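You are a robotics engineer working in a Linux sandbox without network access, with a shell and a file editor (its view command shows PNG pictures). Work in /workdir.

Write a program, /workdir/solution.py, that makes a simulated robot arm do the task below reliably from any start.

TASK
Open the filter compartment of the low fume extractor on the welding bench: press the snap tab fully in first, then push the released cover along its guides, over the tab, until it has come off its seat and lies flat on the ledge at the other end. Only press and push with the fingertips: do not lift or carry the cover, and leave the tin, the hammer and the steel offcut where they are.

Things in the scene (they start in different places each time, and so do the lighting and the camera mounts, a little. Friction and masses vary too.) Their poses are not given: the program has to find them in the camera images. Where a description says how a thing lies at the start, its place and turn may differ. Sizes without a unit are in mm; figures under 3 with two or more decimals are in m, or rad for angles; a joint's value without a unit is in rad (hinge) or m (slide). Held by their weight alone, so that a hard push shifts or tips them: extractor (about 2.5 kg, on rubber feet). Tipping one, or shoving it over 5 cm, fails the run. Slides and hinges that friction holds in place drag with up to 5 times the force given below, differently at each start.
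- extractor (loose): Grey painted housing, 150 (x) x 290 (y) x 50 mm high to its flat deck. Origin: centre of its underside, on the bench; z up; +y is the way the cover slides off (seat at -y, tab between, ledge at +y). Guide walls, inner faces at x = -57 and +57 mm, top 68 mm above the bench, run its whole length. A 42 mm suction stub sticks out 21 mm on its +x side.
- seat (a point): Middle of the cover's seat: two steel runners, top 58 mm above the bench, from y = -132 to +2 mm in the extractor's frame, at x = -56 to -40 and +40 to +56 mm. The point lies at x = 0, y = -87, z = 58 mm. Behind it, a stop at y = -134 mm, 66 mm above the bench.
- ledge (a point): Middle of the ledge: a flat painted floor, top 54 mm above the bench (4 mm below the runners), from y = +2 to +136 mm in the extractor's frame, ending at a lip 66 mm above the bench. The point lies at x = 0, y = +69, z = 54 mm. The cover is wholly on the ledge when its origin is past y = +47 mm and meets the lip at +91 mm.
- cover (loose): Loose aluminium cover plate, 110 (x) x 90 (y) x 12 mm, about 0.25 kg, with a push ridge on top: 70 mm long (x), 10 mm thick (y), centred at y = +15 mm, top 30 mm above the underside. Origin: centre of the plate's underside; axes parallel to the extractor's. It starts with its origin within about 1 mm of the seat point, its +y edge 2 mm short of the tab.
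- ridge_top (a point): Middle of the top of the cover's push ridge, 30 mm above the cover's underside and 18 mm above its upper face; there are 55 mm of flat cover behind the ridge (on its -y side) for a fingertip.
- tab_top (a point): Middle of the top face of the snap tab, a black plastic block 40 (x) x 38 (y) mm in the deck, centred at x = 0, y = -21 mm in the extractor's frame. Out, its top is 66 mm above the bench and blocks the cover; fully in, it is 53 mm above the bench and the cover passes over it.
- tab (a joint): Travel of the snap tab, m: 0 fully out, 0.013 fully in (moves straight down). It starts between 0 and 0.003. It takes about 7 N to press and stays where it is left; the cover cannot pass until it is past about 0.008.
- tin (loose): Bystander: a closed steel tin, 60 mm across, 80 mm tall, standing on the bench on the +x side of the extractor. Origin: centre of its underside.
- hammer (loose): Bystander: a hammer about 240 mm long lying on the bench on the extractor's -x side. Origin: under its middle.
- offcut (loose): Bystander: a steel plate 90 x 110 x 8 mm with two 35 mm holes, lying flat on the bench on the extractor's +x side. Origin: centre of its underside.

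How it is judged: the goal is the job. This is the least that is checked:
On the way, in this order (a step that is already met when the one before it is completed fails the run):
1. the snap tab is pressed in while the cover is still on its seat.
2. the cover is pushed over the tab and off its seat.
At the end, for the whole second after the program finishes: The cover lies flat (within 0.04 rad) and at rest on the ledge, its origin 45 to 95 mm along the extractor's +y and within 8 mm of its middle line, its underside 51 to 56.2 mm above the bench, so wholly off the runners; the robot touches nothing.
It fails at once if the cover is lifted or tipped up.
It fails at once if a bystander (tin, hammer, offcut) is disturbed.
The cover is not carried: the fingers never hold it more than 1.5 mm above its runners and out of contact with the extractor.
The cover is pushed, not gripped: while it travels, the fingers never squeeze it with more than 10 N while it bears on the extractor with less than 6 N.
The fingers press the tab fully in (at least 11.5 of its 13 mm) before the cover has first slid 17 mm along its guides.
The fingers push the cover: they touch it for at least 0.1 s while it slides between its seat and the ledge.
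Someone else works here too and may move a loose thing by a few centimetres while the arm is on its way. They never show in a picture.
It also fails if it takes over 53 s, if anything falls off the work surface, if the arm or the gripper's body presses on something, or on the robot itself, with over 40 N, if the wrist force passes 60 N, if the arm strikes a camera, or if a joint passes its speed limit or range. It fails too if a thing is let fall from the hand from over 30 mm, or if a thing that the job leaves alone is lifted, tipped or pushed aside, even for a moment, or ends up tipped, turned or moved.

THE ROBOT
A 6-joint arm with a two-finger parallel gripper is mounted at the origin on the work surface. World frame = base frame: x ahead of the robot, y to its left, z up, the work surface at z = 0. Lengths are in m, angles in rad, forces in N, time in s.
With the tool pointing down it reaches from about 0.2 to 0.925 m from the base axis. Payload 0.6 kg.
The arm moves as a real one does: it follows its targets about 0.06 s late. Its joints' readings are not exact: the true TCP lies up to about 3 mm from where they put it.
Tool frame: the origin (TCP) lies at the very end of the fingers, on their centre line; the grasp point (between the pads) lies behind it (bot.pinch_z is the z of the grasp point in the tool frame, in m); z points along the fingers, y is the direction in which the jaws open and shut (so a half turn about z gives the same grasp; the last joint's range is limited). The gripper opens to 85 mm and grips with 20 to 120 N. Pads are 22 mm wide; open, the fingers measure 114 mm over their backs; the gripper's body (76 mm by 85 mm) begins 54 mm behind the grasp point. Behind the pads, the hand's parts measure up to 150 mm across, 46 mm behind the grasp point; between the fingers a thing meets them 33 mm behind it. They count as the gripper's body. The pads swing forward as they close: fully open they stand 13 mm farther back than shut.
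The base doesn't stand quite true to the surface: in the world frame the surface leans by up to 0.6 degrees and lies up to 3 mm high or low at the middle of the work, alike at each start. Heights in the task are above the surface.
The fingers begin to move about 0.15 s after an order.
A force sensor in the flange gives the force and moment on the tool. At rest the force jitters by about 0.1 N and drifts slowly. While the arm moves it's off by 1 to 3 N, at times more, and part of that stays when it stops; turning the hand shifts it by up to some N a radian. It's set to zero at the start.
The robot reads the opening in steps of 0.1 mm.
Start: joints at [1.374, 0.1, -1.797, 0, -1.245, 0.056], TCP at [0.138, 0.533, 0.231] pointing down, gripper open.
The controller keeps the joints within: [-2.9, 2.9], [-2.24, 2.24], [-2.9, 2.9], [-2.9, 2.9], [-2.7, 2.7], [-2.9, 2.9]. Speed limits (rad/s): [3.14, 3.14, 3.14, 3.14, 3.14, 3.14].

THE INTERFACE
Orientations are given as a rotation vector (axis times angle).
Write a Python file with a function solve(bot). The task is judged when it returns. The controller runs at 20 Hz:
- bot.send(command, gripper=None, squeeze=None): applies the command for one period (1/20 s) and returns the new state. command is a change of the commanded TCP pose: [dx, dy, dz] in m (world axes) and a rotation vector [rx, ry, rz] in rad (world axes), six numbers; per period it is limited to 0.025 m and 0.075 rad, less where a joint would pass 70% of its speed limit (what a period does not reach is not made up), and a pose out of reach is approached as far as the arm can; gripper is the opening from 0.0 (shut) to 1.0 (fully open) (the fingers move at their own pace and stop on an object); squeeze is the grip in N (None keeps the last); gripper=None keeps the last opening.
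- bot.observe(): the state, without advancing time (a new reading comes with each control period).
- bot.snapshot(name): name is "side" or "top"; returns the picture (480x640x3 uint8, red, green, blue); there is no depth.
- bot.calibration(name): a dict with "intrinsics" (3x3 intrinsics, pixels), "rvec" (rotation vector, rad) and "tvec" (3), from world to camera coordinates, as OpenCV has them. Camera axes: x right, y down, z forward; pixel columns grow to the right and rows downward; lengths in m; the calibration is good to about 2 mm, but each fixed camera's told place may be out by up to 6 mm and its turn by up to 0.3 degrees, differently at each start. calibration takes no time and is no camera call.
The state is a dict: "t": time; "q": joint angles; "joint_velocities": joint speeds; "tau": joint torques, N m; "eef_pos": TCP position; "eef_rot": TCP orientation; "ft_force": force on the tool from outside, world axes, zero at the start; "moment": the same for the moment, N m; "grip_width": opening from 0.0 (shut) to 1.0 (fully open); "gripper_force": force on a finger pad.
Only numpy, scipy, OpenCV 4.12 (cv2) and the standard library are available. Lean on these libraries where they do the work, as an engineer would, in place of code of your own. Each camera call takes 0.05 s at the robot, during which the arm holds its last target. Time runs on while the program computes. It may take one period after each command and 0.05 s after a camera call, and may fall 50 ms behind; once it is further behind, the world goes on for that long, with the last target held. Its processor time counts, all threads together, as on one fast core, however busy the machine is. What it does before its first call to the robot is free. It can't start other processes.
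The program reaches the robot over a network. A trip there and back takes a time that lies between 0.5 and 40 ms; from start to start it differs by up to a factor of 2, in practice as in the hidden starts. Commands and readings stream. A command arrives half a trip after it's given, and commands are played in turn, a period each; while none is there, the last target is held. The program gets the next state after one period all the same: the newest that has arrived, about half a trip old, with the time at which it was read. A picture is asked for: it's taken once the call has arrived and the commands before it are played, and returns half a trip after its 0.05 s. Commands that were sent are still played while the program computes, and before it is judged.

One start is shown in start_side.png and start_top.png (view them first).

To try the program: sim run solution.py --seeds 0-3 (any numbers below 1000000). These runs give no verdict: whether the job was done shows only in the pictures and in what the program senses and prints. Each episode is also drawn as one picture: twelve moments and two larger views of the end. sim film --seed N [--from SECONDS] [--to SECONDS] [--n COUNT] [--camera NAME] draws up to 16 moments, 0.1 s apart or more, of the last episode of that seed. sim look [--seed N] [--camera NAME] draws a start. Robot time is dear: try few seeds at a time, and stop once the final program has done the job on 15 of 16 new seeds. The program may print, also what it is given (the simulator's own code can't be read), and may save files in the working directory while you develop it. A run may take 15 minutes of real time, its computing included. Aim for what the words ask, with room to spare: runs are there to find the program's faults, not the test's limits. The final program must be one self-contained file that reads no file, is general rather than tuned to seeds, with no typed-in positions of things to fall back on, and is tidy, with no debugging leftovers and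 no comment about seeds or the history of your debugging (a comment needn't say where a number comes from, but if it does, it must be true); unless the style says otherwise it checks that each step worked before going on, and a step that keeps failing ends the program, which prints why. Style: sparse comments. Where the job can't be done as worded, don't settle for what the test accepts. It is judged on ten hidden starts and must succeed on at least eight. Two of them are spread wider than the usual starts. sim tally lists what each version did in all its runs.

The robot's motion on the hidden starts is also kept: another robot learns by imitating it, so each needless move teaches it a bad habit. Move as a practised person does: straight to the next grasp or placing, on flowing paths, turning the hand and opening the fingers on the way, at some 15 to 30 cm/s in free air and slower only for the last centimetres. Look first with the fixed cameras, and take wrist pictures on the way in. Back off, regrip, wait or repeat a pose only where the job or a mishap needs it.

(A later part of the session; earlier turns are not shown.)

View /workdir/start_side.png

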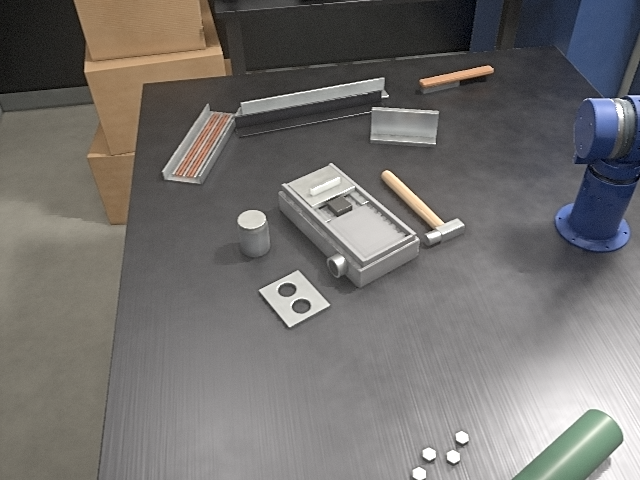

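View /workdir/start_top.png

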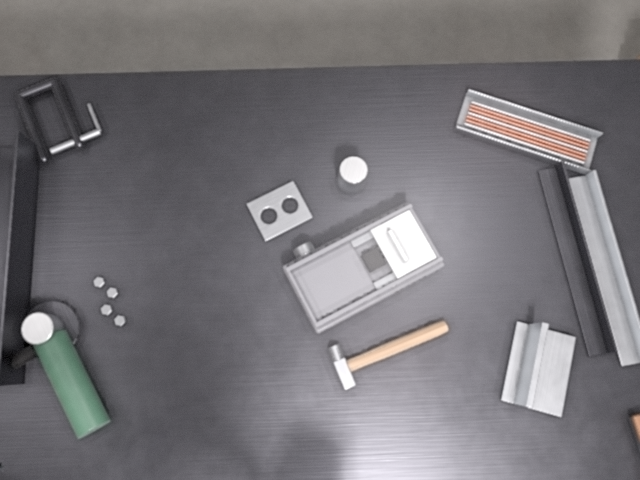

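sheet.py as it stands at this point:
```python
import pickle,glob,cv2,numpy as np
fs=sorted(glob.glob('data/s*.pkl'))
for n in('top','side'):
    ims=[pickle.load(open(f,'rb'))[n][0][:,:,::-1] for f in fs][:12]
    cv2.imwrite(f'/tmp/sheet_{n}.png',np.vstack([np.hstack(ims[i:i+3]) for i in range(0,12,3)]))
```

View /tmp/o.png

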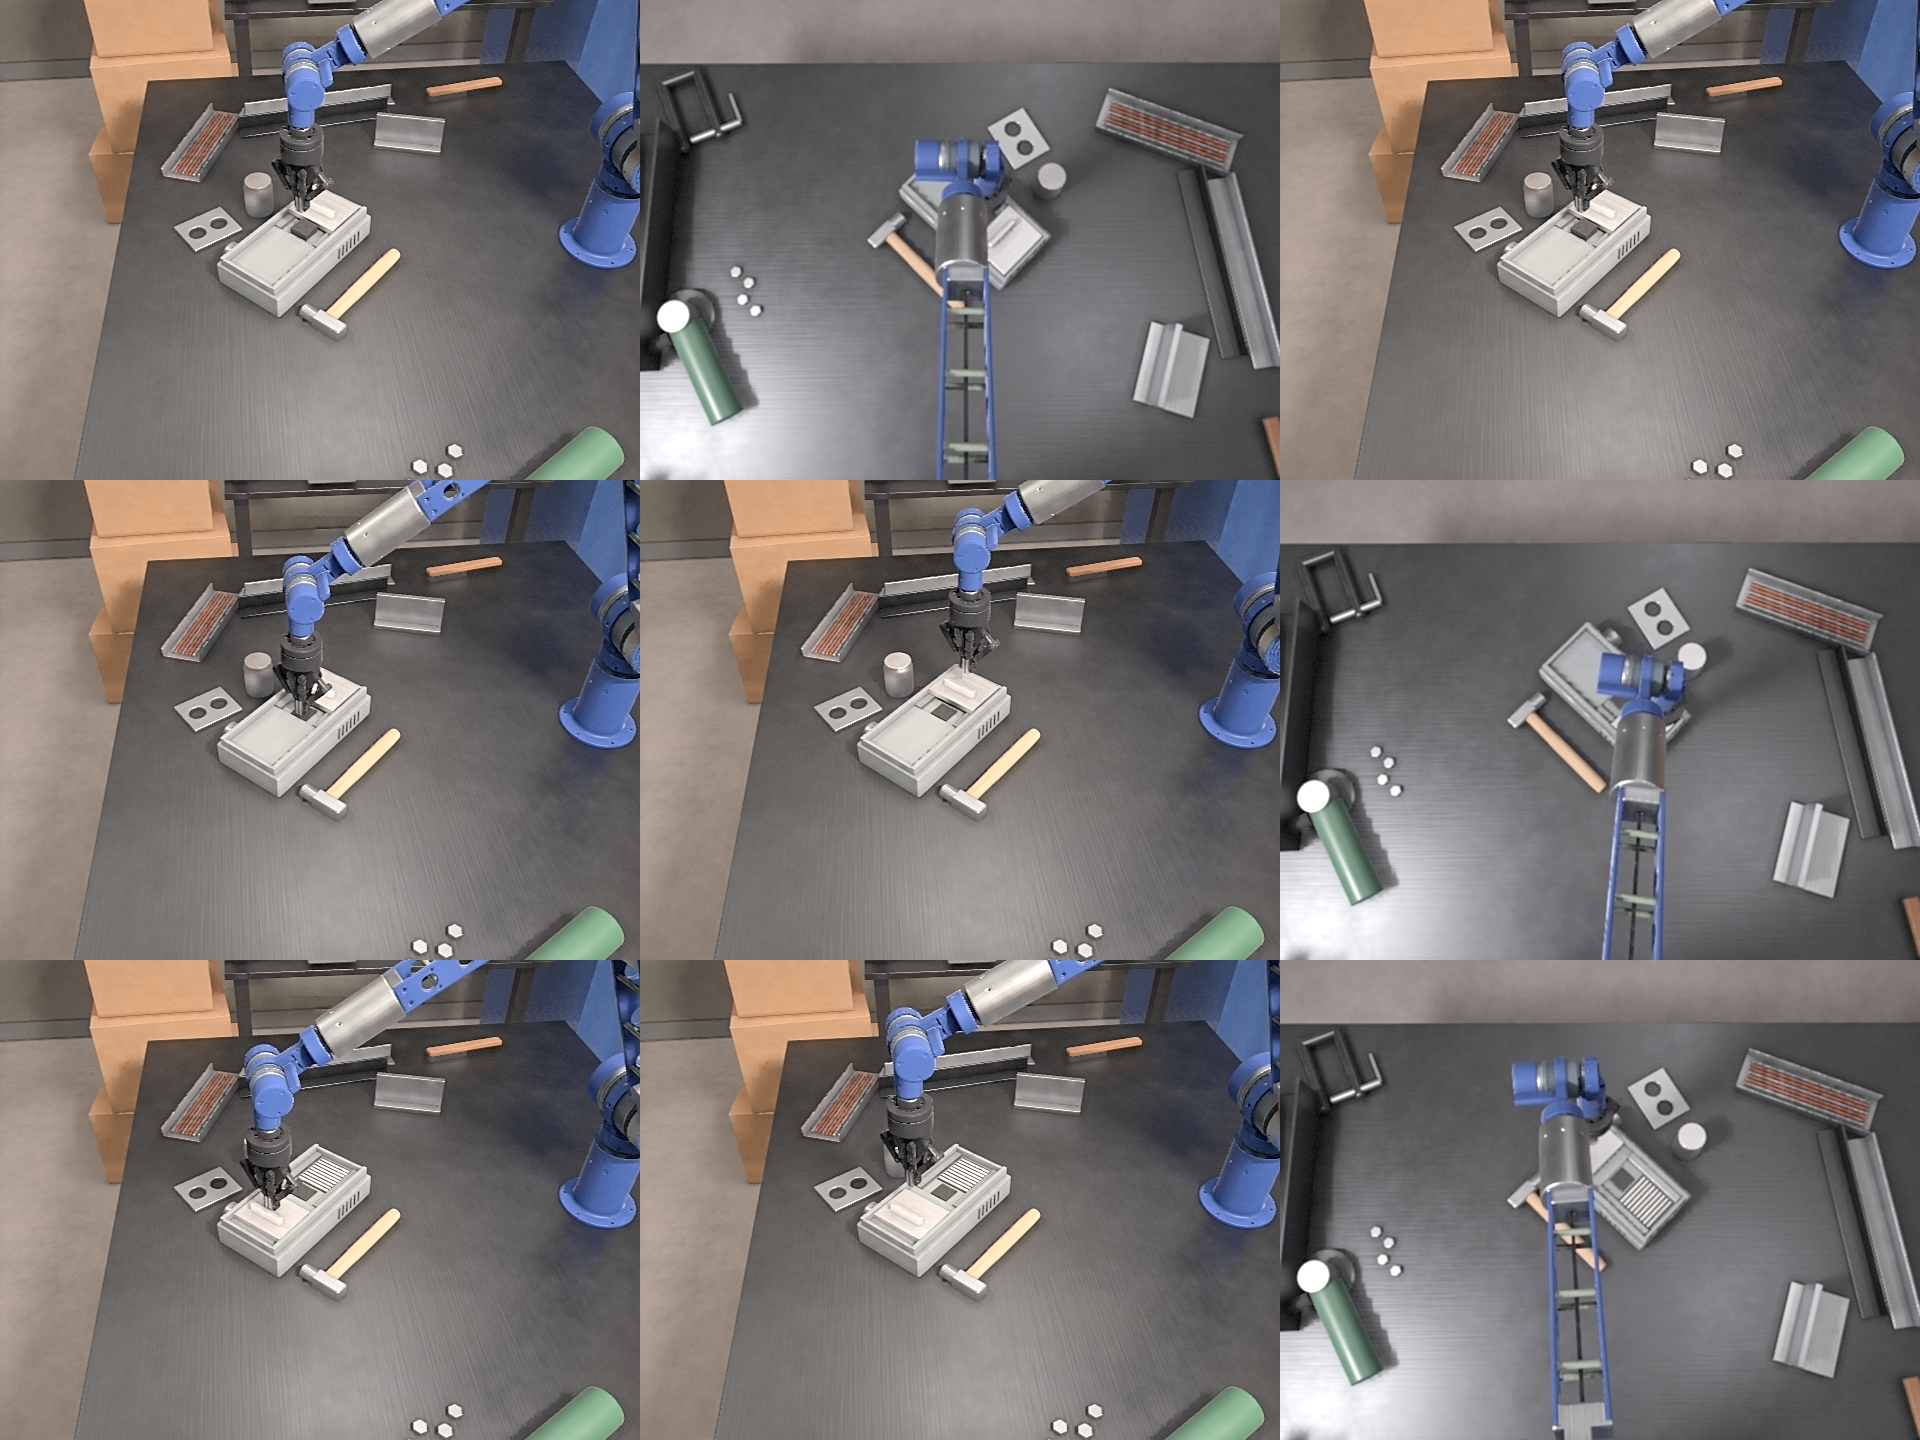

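```bash
cd /workdir; cat > solution.py <<'E'
"""Open the fume extractor: press the snap tab in, then push the cover onto the ledge.

A pose is (x, y, yaw) of the extractor in the world. Figures in the extractor's frame are in mm.
"""
import cv2
import numpy as np
from scipy.spatial.transform import Rotation

MM = 1e-3
PERIOD = 0.05
TRIES = 3

SEAT_Y, LEDGE_Y, LEDGE_SAFE_Y = -87, 69, 54
TAB_Y, TAB_IN_Z = -20, 53
HOVER_Z, FEEL_Z, PUSH_Z, AWAY_Z = 102, 74, 76, 125
RIDGE_BACK, HALF_PAD, RUN_UP = 10, 11, 17

FREE_SPEED, NEAR_SPEED, PUSH_SPEED, PRESS_SPEED = 0.29, 0.18, 0.12, 0.025
ACCEL, TURN_RATE, WRIST_RANGE = 0.6, 1.0, 2.6
TOUCH_N, END_STOP_N, BUMP_N, PRESS_MAX_N = 3.5, 6.0, 12.0, 44.0

# Boxes: x0, x1, y0, y1, z0, z1, and +1 or -1 for a light or dark top.
HOUSING = [
    (-75, 75, -145, 145, 0, 50, 1),
    (-65, -57, -143, 143, 50, 68, 1),
    (57, 65, -143, 143, 50, 68, 1),
    (-57, 57, 136, 143, 50, 66, 1),
    (-57, 57, -143, -134, 50, 66, 1),
    (-57, 57, 2, 136, 50, 54, 1),
    (-56, -40, -132, 2, 50, 58, 1),
    (40, 56, -132, 2, 50, 58, 1),
]
TAB_OUT = [(-20, 20, -40, -2, 50, 65, -1)]
TAB_IN = [(-20, 20, -40, -2, 50, 53, -1)]

PLAN_CELL, PLAN_Z, PLAN_SIZE = 5 * MM, 64 * MM, np.array([37, 65])
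MIN_FIT = 0.2


class Failure(Exception):
    pass


def turn(yaw):
    c, s = np.cos(yaw), np.sin(yaw)
    return np.array([[c, -s, 0], [s, c, 0], [0, 0, 1]])


def to_world(pose, points):
    return np.asarray(points) * MM @ turn(pose[2]).T + [pose[0], pose[1], 0]


def to_local(pose, points):
    return (np.asarray(points) - [pose[0], pose[1], 0]) @ turn(pose[2]) / MM


def cover_boxes(y):
    z = 54 if y > 47 else 58
    return [(-55, 55, y - 45, y + 45, z, z + 12, 1), (-35, 35, y + 10, y + 20, z + 12, z + 30, 1)]


class Model:
    """Points along the top edges of boxes, each with the direction to its lighter side."""

    def __init__(self, boxes):
        points, lighter = [], []
        for x0, x1, y0, y1, _, z, tone in boxes:
            corners = np.array([[x0, y0, z], [x1, y0, z], [x1, y1, z], [x0, y1, z]], float)
            for a, b in zip(corners, np.roll(corners, -1, axis=0)):
                length = np.linalg.norm(b - a)
                n = int(length / (7 if tone > 0 else 2.5))
                points += [a + (b - a) * (i + 0.5) / n for i in range(n)]
                lighter += [tone * np.cross([0, 0, 1], b - a) / length] * n
        self.points, self.lighter = np.array(points), np.array(lighter)
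        self.boxes = np.array(boxes, float)

    def seen_from(self, eye):
        start = self.points[:, None] + [0, 0, 0.3]
        a = (self.boxes[:, 0:6:2] + 0.2 - start) / (eye - start)
        b = (self.boxes[:, 1:6:2] - 0.2 - start) / (eye - start)
        enter, leave = np.minimum(a, b).max(2), np.maximum(a, b).min(2)
        clear = ~((enter < leave) & (leave > 0)).any(1)
        return self.points[clear], self.lighter[clear]


def pose_grid(n, step, n_yaw, step_yaw):
    shifts, turns = np.arange(-n, n + 1) * step, np.arange(-n_yaw, n_yaw + 1) * step_yaw
    return np.stack(np.meshgrid(shifts, shifts, turns), -1).reshape(-1, 3)


def band_pass(image):
    return cv2.GaussianBlur(image, (0, 0), 0.7) - cv2.GaussianBlur(image, (0, 0), 4)


def sketch():
    """The closed extractor from above, in rough shades."""
    u, v = (np.arange(5 * n) - (5 * n - 1) / 2 for n in PLAN_SIZE)
    x, y = np.meshgrid(np.abs(u), v)
    shade = np.zeros(x.shape, np.float32)
    for half_x, mid_y, half_y, value in [(70, 0, 145, 0.8), (55, SEAT_Y, 45, 1.1),
                                         (40, TAB_Y, 22, 0.6), (20, TAB_Y, 19, 0.0)]:
        shade[(x < half_x) & (np.abs(y - mid_y) < half_y)] = value
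    return band_pass(cv2.resize(shade, tuple(PLAN_SIZE), interpolation=cv2.INTER_AREA))


SKETCH = sketch()
LOCKED = Model(HOUSING + TAB_OUT + cover_boxes(SEAT_Y))
RELEASED = Model(HOUSING + TAB_IN + cover_boxes(SEAT_Y))
FRAME = Model(HOUSING[:5])
COVERS = {y: Model(cover_boxes(y)) for y in range(SEAT_Y, 92, 2)}
FIT_STAGES = [(pose_grid(4, 3 * MM, 2, 0.025), 1.2),
              (pose_grid(2, 1.2 * MM, 2, 0.01), 0.8),
              (pose_grid(1, 0.5 * MM, 1, 0.004), 0.8)]


class View:
    def __init__(self, bot, name):
        image, cal = bot.snapshot(name), bot.calibration(name)
        rot = cv2.Rodrigues(np.asarray(cal["rvec"], float))[0]
        shift = np.asarray(cal["tvec"], float).ravel()
        self.matrix = np.asarray(cal["intrinsics"]) @ np.c_[rot, shift]
        self.eye = -rot.T @ shift
        self.aim = self.eye - rot[2] * self.eye[2] / rot[2, 2]
        shade = np.log(cv2.cvtColor(image, cv2.COLOR_RGB2GRAY).astype(np.float32) + 20)
        self.smooth = {blur: cv2.GaussianBlur(shade, (0, 0), blur) for blur in (0.8, 1.2)}
        self.slopes = {blur: cv2.merge([cv2.Sobel(s, -1, 1, 0, scale=blur / 8),
                                        cv2.Sobel(s, -1, 0, 1, scale=blur / 8)])
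                       for blur, s in self.smooth.items()}

    def project(self, pose, points):
        p = to_world(pose, points) @ self.matrix[:, :3].T + self.matrix[:, 3]
        return p[:, :2] / p[:, 2:]

    def plan(self, pose, size):
        """The picture laid flat at the height of the extractor's top, centred on a pose."""
        axes = turn(pose[2])[:, :2] * PLAN_CELL
        corner = [pose[0], pose[1], PLAN_Z] - axes @ (size - 1) / 2
        warp = self.matrix @ np.vstack([np.c_[axes, corner], [0, 0, 1]])
        return band_pass(cv2.warpPerspective(self.smooth[1.2], warp, tuple(size),
                                             flags=cv2.INTER_LINEAR | cv2.WARP_INVERSE_MAP,
                                             borderMode=cv2.BORDER_REPLICATE))

    def matches(self, template, centre, reach, yaws):
        """The template's best pose for each yaw, best first."""
        margin = int(reach / PLAN_CELL)
        found = []
        for yaw in yaws:
            pose = (centre[0], centre[1], yaw)
            plan = self.plan(pose, PLAN_SIZE + 2 * margin)
            _, score, _, (u, v) = cv2.minMaxLoc(cv2.matchTemplate(plan, template, cv2.TM_CCOEFF_NORMED))
            x, y, _ = to_world(pose, np.array([u - margin, v - margin, 0]) * PLAN_CELL / MM)
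            found.append((score, x, y, yaw))
        return np.array(sorted(found, reverse=True))[:, 1:]

    def edge_scores(self, pose, edges, offsets, blur):
        """How well the edges lie on the picture's, from -1 to 1, for small offsets of a pose."""
        points, lighter = edges
        pixels = self.project(pose, points)
        along = self.project(pose, points + np.cross(lighter, [0, 0, 1])) - pixels
        tx, ty = (along / np.linalg.norm(along, axis=1)[:, None]).T.astype(np.float32)
        jacobian = np.stack([(self.project(pose + d, points) - pixels).ravel() for d in np.eye(3) * MM]) / MM
        at = (pixels.ravel() + offsets @ jacobian).astype(np.float32).reshape(len(offsets), -1, 2)
        gx, gy = cv2.split(cv2.remap(self.slopes[blur], at, None, cv2.INTER_LINEAR))
        across = gx * ty - gy * tx
        return (across / (0.04 + np.abs(across) + 2 * np.abs(gx * tx + gy * ty))).mean(1)

    def fit(self, model, starts):
        """The model's best pose near any of the starts, and its score."""
        fits = []
        for pose in starts:
            edges = model.seen_from(to_local(pose, self.eye))
            for offsets, blur in FIT_STAGES:
                scores = self.edge_scores(pose, edges, offsets, blur)
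                pose = pose + offsets[scores.argmax()]
            fits.append((pose, scores.max()))
        return max(fits, key=lambda f: f[1])


def distinct(poses, count):
    kept = []
    for pose in poses:
        if len(kept) < count and all(np.linalg.norm(pose[:2] - k[:2]) > 8 * MM
                                     or np.cos(pose[2] - k[2]) < np.cos(0.06) for k in kept):
            kept.append(pose)
    return kept


class Extractor:
    """Found with both cameras, then followed with the side one, which the arm does not block."""

    def __init__(self, bot):
        self.bot = bot
        for _ in range(TRIES):
            top, side = View(bot, "top"), View(bot, "side")
            guesses = top.matches(SKETCH, top.aim, 0.3, np.radians(np.arange(-180, 180, 5)))
            from_top, top_score = top.fit(LOCKED, distinct(guesses, 4))
            around = [[0, 0, 0], [0, 12 * MM, 0], [0, -12 * MM, 0]]
            self.seen, side_score = side.fit(LOCKED, from_top + around)
            if min(top_score, side_score) > MIN_FIT:
                break
        else:
            raise Failure("the closed extractor was not found in the pictures")
        # The side camera is the less sure one along its line of sight, the world's y.
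        self.correction = (from_top - self.seen) * [0.5, 0.7, 0.5]
        self.template = side.plan(self.seen, PLAN_SIZE)

    @property
    def pose(self):
        return self.seen + self.correction

    def point(self, y, z):
        return to_world(self.pose, [0, y, z])

    def look(self, model):
        """Update the pose; tell whether the extractor has been moved."""
        for _ in range(TRIES):
            view = View(self.bot, "side")
            guess = view.matches(self.template, self.seen, 0.08, self.seen[2] + np.linspace(-0.42, 0.42, 13))[0]
            pose, score = view.fit(model, distinct([self.seen, guess], 2))
            if score > MIN_FIT:
                moved = np.linalg.norm((pose - self.seen) * [1, 1, 0.1]) > 3 * MM
                if moved:
                    self.seen = pose
                return moved
        raise Failure("lost sight of the extractor")

    def find_cover(self):
        """The cover's place along the guides."""
        for _ in range(TRIES):
            view = View(self.bot, "side")
            pose, frame_score = view.fit(FRAME, [self.seen])
            eye = to_local(pose, view.eye)
            score, y = max((view.edge_scores(pose, cover.seen_from(eye), np.zeros((1, 3)), 1.2)[0], y)
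                           for y, cover in COVERS.items())
            if min(score, frame_score) > MIN_FIT / 2:
                self.seen = pose
                return y
        raise Failure("the cover could not be made out")


def rounded(points, radius):
    """A densely sampled path through the points, with its corners rounded."""
    u = np.linspace(0, 1, 30, endpoint=False)[:, None]
    pieces, here = [], points[0]
    for before, corner, after in zip(points, points[1:], points[2:]):
        enter, leave = (corner + (p - corner) * min(0.49, radius / (np.linalg.norm(p - corner) + 1e-9))
                        for p in (before, after))
        pieces += [here + (enter - here) * u, (1 - u) ** 2 * enter + 2 * u * (1 - u) * corner + u ** 2 * leave]
        here = leave
    path = np.vstack(pieces + [here + (points[-1] - here) * u, points[-1]])
    return path[np.r_[True, np.linalg.norm(np.diff(path, axis=0), axis=1) > 1e-7]]


def schedule(path, start_speed, top_speed, end_speed):
    """Points of the path, one for each period, and the share of the way done at each."""
    steps = np.linalg.norm(np.diff(path, axis=0), axis=1)
    s = np.r_[0, np.cumsum(steps)]
    bend = np.linalg.norm(np.diff(np.diff(path, axis=0) / steps[:, None], axis=0), axis=1) / steps[1:]
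    limit = np.r_[start_speed, np.minimum(top_speed, np.sqrt(ACCEL / (bend + 1e-6))), end_speed]
    speed = np.sqrt((limit ** 2 + 2 * ACCEL * np.abs(s[:, None] - s)).min(1))
    t = np.r_[0, np.cumsum(2 * steps / (speed[1:] + speed[:-1]))]
    times = np.linspace(0, t[-1], int(np.ceil(t[-1] / PERIOD)) + 1)[1:]
    i = np.clip(np.searchsorted(t, times) - 1, 0, len(steps) - 1)
    done = s[i] + (times - t[i]) * (speed[i] + np.interp(times, t, speed)) / 2
    return np.stack([np.interp(done, s, axis) for axis in path.T], 1), done / s[-1]


class Arm:
    """Moves the shut fingers, pointing down; yaw is the heading of the line the jaws open along."""

    def __init__(self, bot):
        self.bot = bot
        self.state = bot.observe()
        self.target = self.position
        jaws = Rotation.from_rotvec(self.state["eef_rot"]).apply([0, 1, 0])
        self.yaw = np.arctan2(jaws[1], jaws[0])
        self.speed = 0.0
        self.forces = [np.array(self.state["ft_force"])]
        self.zero_force()

    @property
    def position(self):
        return np.array(self.state["eef_pos"])

    @property
    def force(self):
        return self.forces[-1] - self.rest_force

    def zero_force(self):
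        self.rest_force = np.median(self.forces[-5:], axis=0)

    def step(self, target, yaw):
        self.state = self.bot.send([*(target - self.target), 0, 0, yaw - self.yaw], gripper=0.0, squeeze=40)
        self.target, self.yaw = target, yaw
        self.forces.append(np.array(self.state["ft_force"]))

    def turn_for(self, heading, goal):
        """The least turn that lines the jaws up with a heading and keeps the last joint in range."""
        swing = np.arctan2(goal[1], goal[0]) - np.arctan2(self.target[1], self.target[0])
        least = (heading - self.yaw + np.pi / 2) % np.pi - np.pi / 2
        options = (least, least - np.pi, least + np.pi)
        return min((t for t in options if abs(self.state["q"][5] + swing - t) < WRIST_RANGE), key=abs)

    def glide(self, points, speed, end_speed=0.0, radius=0.025, heading=None, guarded=True):
        """Follow a path; if guarded, stop and return False on meeting resistance."""
        path = rounded([self.target, *points], radius)
        start_yaw = self.yaw
        change = 0.0 if heading is None else self.turn_for(heading, path[-1])
        length = np.linalg.norm(np.diff(path, axis=0), axis=1).sum()
        speed = min(speed, TURN_RATE * length / (abs(change) + 1e-9))
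        for target, share in zip(*schedule(path, self.speed, speed, end_speed)):
            self.step(target, start_yaw + change * share)
            if guarded and np.linalg.norm(self.force) > BUMP_N:
                self.speed = 0.0
                return False
        self.speed = end_speed
        return True

    def press(self, floor):
        """Press down until the fingers meet a firm stop; return False if they reach the floor instead."""
        self.speed = 0.0
        top, drag = None, []
        while self.position[2] > floor and self.target[2] > floor - 0.02:
            force, z = self.force[2], self.position[2]
            if top is None and force > TOUCH_N:
                top = z
            travel = 0.0 if top is None else top - z
            if 1.5 * MM < travel < 7 * MM:
                drag.append(force)
            if force > PRESS_MAX_N or (drag and travel > 8 * MM and force > np.median(drag) + END_STOP_N):
                return True
            ease = np.clip((PRESS_MAX_N + 4 - force) / 30, 0.3, 1)
            self.step(self.target - [0, 0, PRESS_SPEED * ease * PERIOD], self.yaw)
        return False

    def rise(self, z, back=(0, 0, 0)):
        """Leave contact, sideways first if asked, and go up."""
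        clear = self.target + back
        points = [clear] if np.any(back) else []
        self.glide(points + [np.r_[clear[:2], z]], NEAR_SPEED, guarded=False)


def approach(arm, extractor):
    above = [extractor.point(TAB_Y, HOVER_Z + 50), extractor.point(TAB_Y, HOVER_Z)]
    if not arm.glide(above, FREE_SPEED, end_speed=0.05, radius=0.12, heading=extractor.pose[2], guarded=False):
        raise Failure("met something on the way to the extractor")


def press_tab(arm, extractor):
    """Press the tab home from above it; return by how much the arm reads heights too high, in mm."""
    for _ in range(TRIES):
        for _ in range(TRIES):
            extractor.look(LOCKED)
            hover = extractor.point(TAB_Y, HOVER_Z)
            if np.linalg.norm((hover - arm.target)[:2]) < 3 * MM:
                break
            arm.speed = 0.0
            arm.glide([hover], NEAR_SPEED, heading=extractor.pose[2], guarded=False)
        else:
            raise Failure("the extractor keeps moving")
        arm.zero_force()
        stopped = (arm.glide([extractor.point(TAB_Y, FEEL_Z)], NEAR_SPEED, end_speed=PRESS_SPEED)
                   and arm.press(floor=(TAB_IN_Z - 8) * MM))
        deep = stopped and arm.position[2] < (TAB_IN_Z + 7) * MM
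        moved = extractor.look(RELEASED if deep else LOCKED)
        x, y, z = to_local(extractor.pose, arm.position)
        if deep and abs(x) < 18 and abs(y - TAB_Y) < 8:
            return z - TAB_IN_Z
        print(f"The press ended at x={x:.0f}, y={y:.0f}, z={z:.0f} mm without the tab going home.")
        if not moved and not deep:
            # The fingers caught the cover's edge, so the extractor lies further along than it looks.
            extractor.correction[:2] += turn(extractor.pose[2])[:2, 1] * 7 * MM
        arm.rise(HOVER_Z * MM)
    raise Failure("the tab could not be pressed in")


def push_cover(arm, extractor, cover_y, dz):
    """Hop over the ridge, push it to the middle of the ledge and draw back; return where the cover is."""
    touch_y = cover_y + RIDGE_BACK - HALF_PAD
    over, low = (HOVER_Z + dz) * MM, PUSH_Z + dz
    hop = [extractor.point(touch_y - RUN_UP, HOVER_Z + dz),
           extractor.point(touch_y - RUN_UP, low), extractor.point(touch_y, low)]
    if arm.target[2] < over:
        arm.glide([np.r_[arm.target[:2], over]], NEAR_SPEED, guarded=False)
    pushed = (arm.glide(hop, NEAR_SPEED, end_speed=0.05, heading=extractor.pose[2])
              and arm.glide([extractor.point(LEDGE_Y + RIDGE_BACK - HALF_PAD, low)], PUSH_SPEED))
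    if not pushed:
        print("The push met resistance.")
    arm.rise(AWAY_Z * MM, back=turn(extractor.pose[2])[:, 1] * -10 * MM)
    return extractor.find_cover()


def open_compartment(bot):
    extractor = Extractor(bot)
    arm = Arm(bot)
    cover_y = SEAT_Y
    for _ in range(TRIES):
        if cover_y < SEAT_Y + 8:
            approach(arm, extractor)
            dz = press_tab(arm, extractor)
        cover_y = push_cover(arm, extractor, cover_y, dz)
        if cover_y >= LEDGE_SAFE_Y:
            print(f"Done: the cover lies on the ledge at y={cover_y} mm.")
            return
        print(f"The cover is only at y={cover_y} mm.")
    raise Failure("the cover could not be pushed onto the ledge")


def solve(bot):
    try:
        open_compartment(bot)
    except Failure as why:
        print(f"Stopped: {why}.")
E
python - <<'E'
s=open('solution.py').read()
# one continuous hop; the guard is armed once the press force has let go
s=s.replace('''    if arm.target[2] < over:
        arm.glide([np.r_[arm.target[:2], over]], NEAR_SPEED, guarded=False)
    pushed = (arm.glide(hop, NEAR_SPEED, end_speed=0.05, heading=extractor.pose[2])
''','''    if arm.target[2] < over:
        hop.insert(0, np.r_[arm.target[:2], over])
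    pushed = (arm.glide(hop, NEAR_SPEED, end_speed=0.05, heading=extractor.pose[2])
''')
s=s.replace('''radius=0.025, heading=None, guarded=True):
        """Follow a path; if guarded, stop and return False on meeting resistance."""''','''radius=0.025, heading=None):
        """Follow a path; stop and return False on meeting resistance, unless it is leading up."""''')
s=s.replace('''            self.step(target, start_yaw + change * share)
            if guarded and np.linalg.norm(self.force) > BUMP_N:''','''            rising = target[2] > self.target[2] + 1e-5
            self.step(target, start_yaw + change * share)
            if not rising and np.linalg.norm(self.force) > BUMP_N:''')
s=s.replace(', guarded=False','')
s=s.replace('''        """Leave contact, sideways first if asked, and go up."""
        clear = self.target + back
        points = [clear] if np.any(back) else []
        self.glide(points + [np.r_[clear[:2], z]], NEAR_SPEED)
''','''        """Go up, easing back from the contact first if asked."""
        clear = self.target + back + [0, 0, 3 * MM]
        self.glide([clear, np.r_[clear[:2], z]], NEAR_SPEED)
''')
s=s.replace('''    if not arm.glide(above,''','''    if not arm.glide(above,''')
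open('solution.py','w').write(s)
E
cat > off.py <<'E'
import pickle,glob,time,numpy as np,solution as S
np.set_printoptions(precision=4,suppress=True,linewidth=200)
class B:
    def __init__(s,d):s.d=d
    def snapshot(s,n):return s.d[n][0]
    def calibration(s,n):return s.d[n][1]
rng=np.random.default_rng(0)
for f in sorted(glob.glob('data/s*.pkl')):
    b=B(pickle.load(open(f,'rb')));t=time.process_time();e=S.Extractor(b);t1=time.process_time();m=e.look(S.LOCKED);t2=time.process_time();y=e.find_cover()
    print(e.pose,e.correction*1000,m,y,round(t1-t,3),round(t2-t1,3),round(time.process_time()-t2,3))
log,pics,pose=pickle.load(open(sorted(glob.glob('logs/e*'))[-1],'rb'))
b=B({p[0]:p[1:3] for p in pics[:2]});e=S.Extractor(b);s0=e.seen.copy()
for i,mod in((-7,S.LOCKED),(-6,S.RELEASED)):
    b.d['side']=pics[i][1:3];err=[]
    for k in range(20):
        e.seen=s0+rng.uniform(-1,1,3)*[.05,.05,.35];e.look(mod);err.append(abs(e.seen-s0))
    print(np.max(err,0))
for i in(-5,-3,-2):
    b.d['side']=pics[i][1:3];print(e.find_cover())
E
python off.py
```

```text
[ 0.6148 -0.0255 -0.7764] [ 3.   -1.75 -5.  ] False -85 0.184 0.062 0.067
[0.5769 0.0603 0.7191] [-2.1   7.14 -2.  ] False -87 0.337 0.051 0.076
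[ 0.6308 -0.0882 -0.6549] [-1.15 -5.46  0.  ] False -85 0.367 0.065 0.08
[0.5003 0.0273 0.1338] [ 0.6  -0.49  7.5 ] False -87 0.368 0.065 0.08
[ 0.4974 -0.0096 -0.6669] [-2.95 -1.68  0.  ] False -69 0.354 0.065 0.08
[ 0.4838  0.1162 -0.3418] [-0.35  0.84  2.  ] False -87 0.352 0.066 0.08
[ 0.5705  0.0234 -0.2018] [-1.15 -2.45  0.  ] False -87 0.338 0.078 0.08
[ 0.4685 -0.0173 -0.4293] [-1.85 -0.49  3.  ] False -85 0.357 0.063 0.066
[ 0.5059 -0.0033  0.4716] [1.5 6.3 0. ] False -87 0.352 0.065 0.08
[ 0.6409 -0.0201  0.4438] [ 1.25 -5.95 -7.5 ] False -57 0.351 0.065 0.079
[ 0.5441 -0.0436 -0.5586] [ 0.   -5.46  0.  ] False -83 0.369 0.069 0.09
[ 0.5436 -0.0367 -0.7491] [-5.35  3.71  5.  ] False -87 0.356 0.064 0.08
[0.0003 0.0003 0.0022]
[0.001  0.0007 0.005 ]
-83
73
73
```

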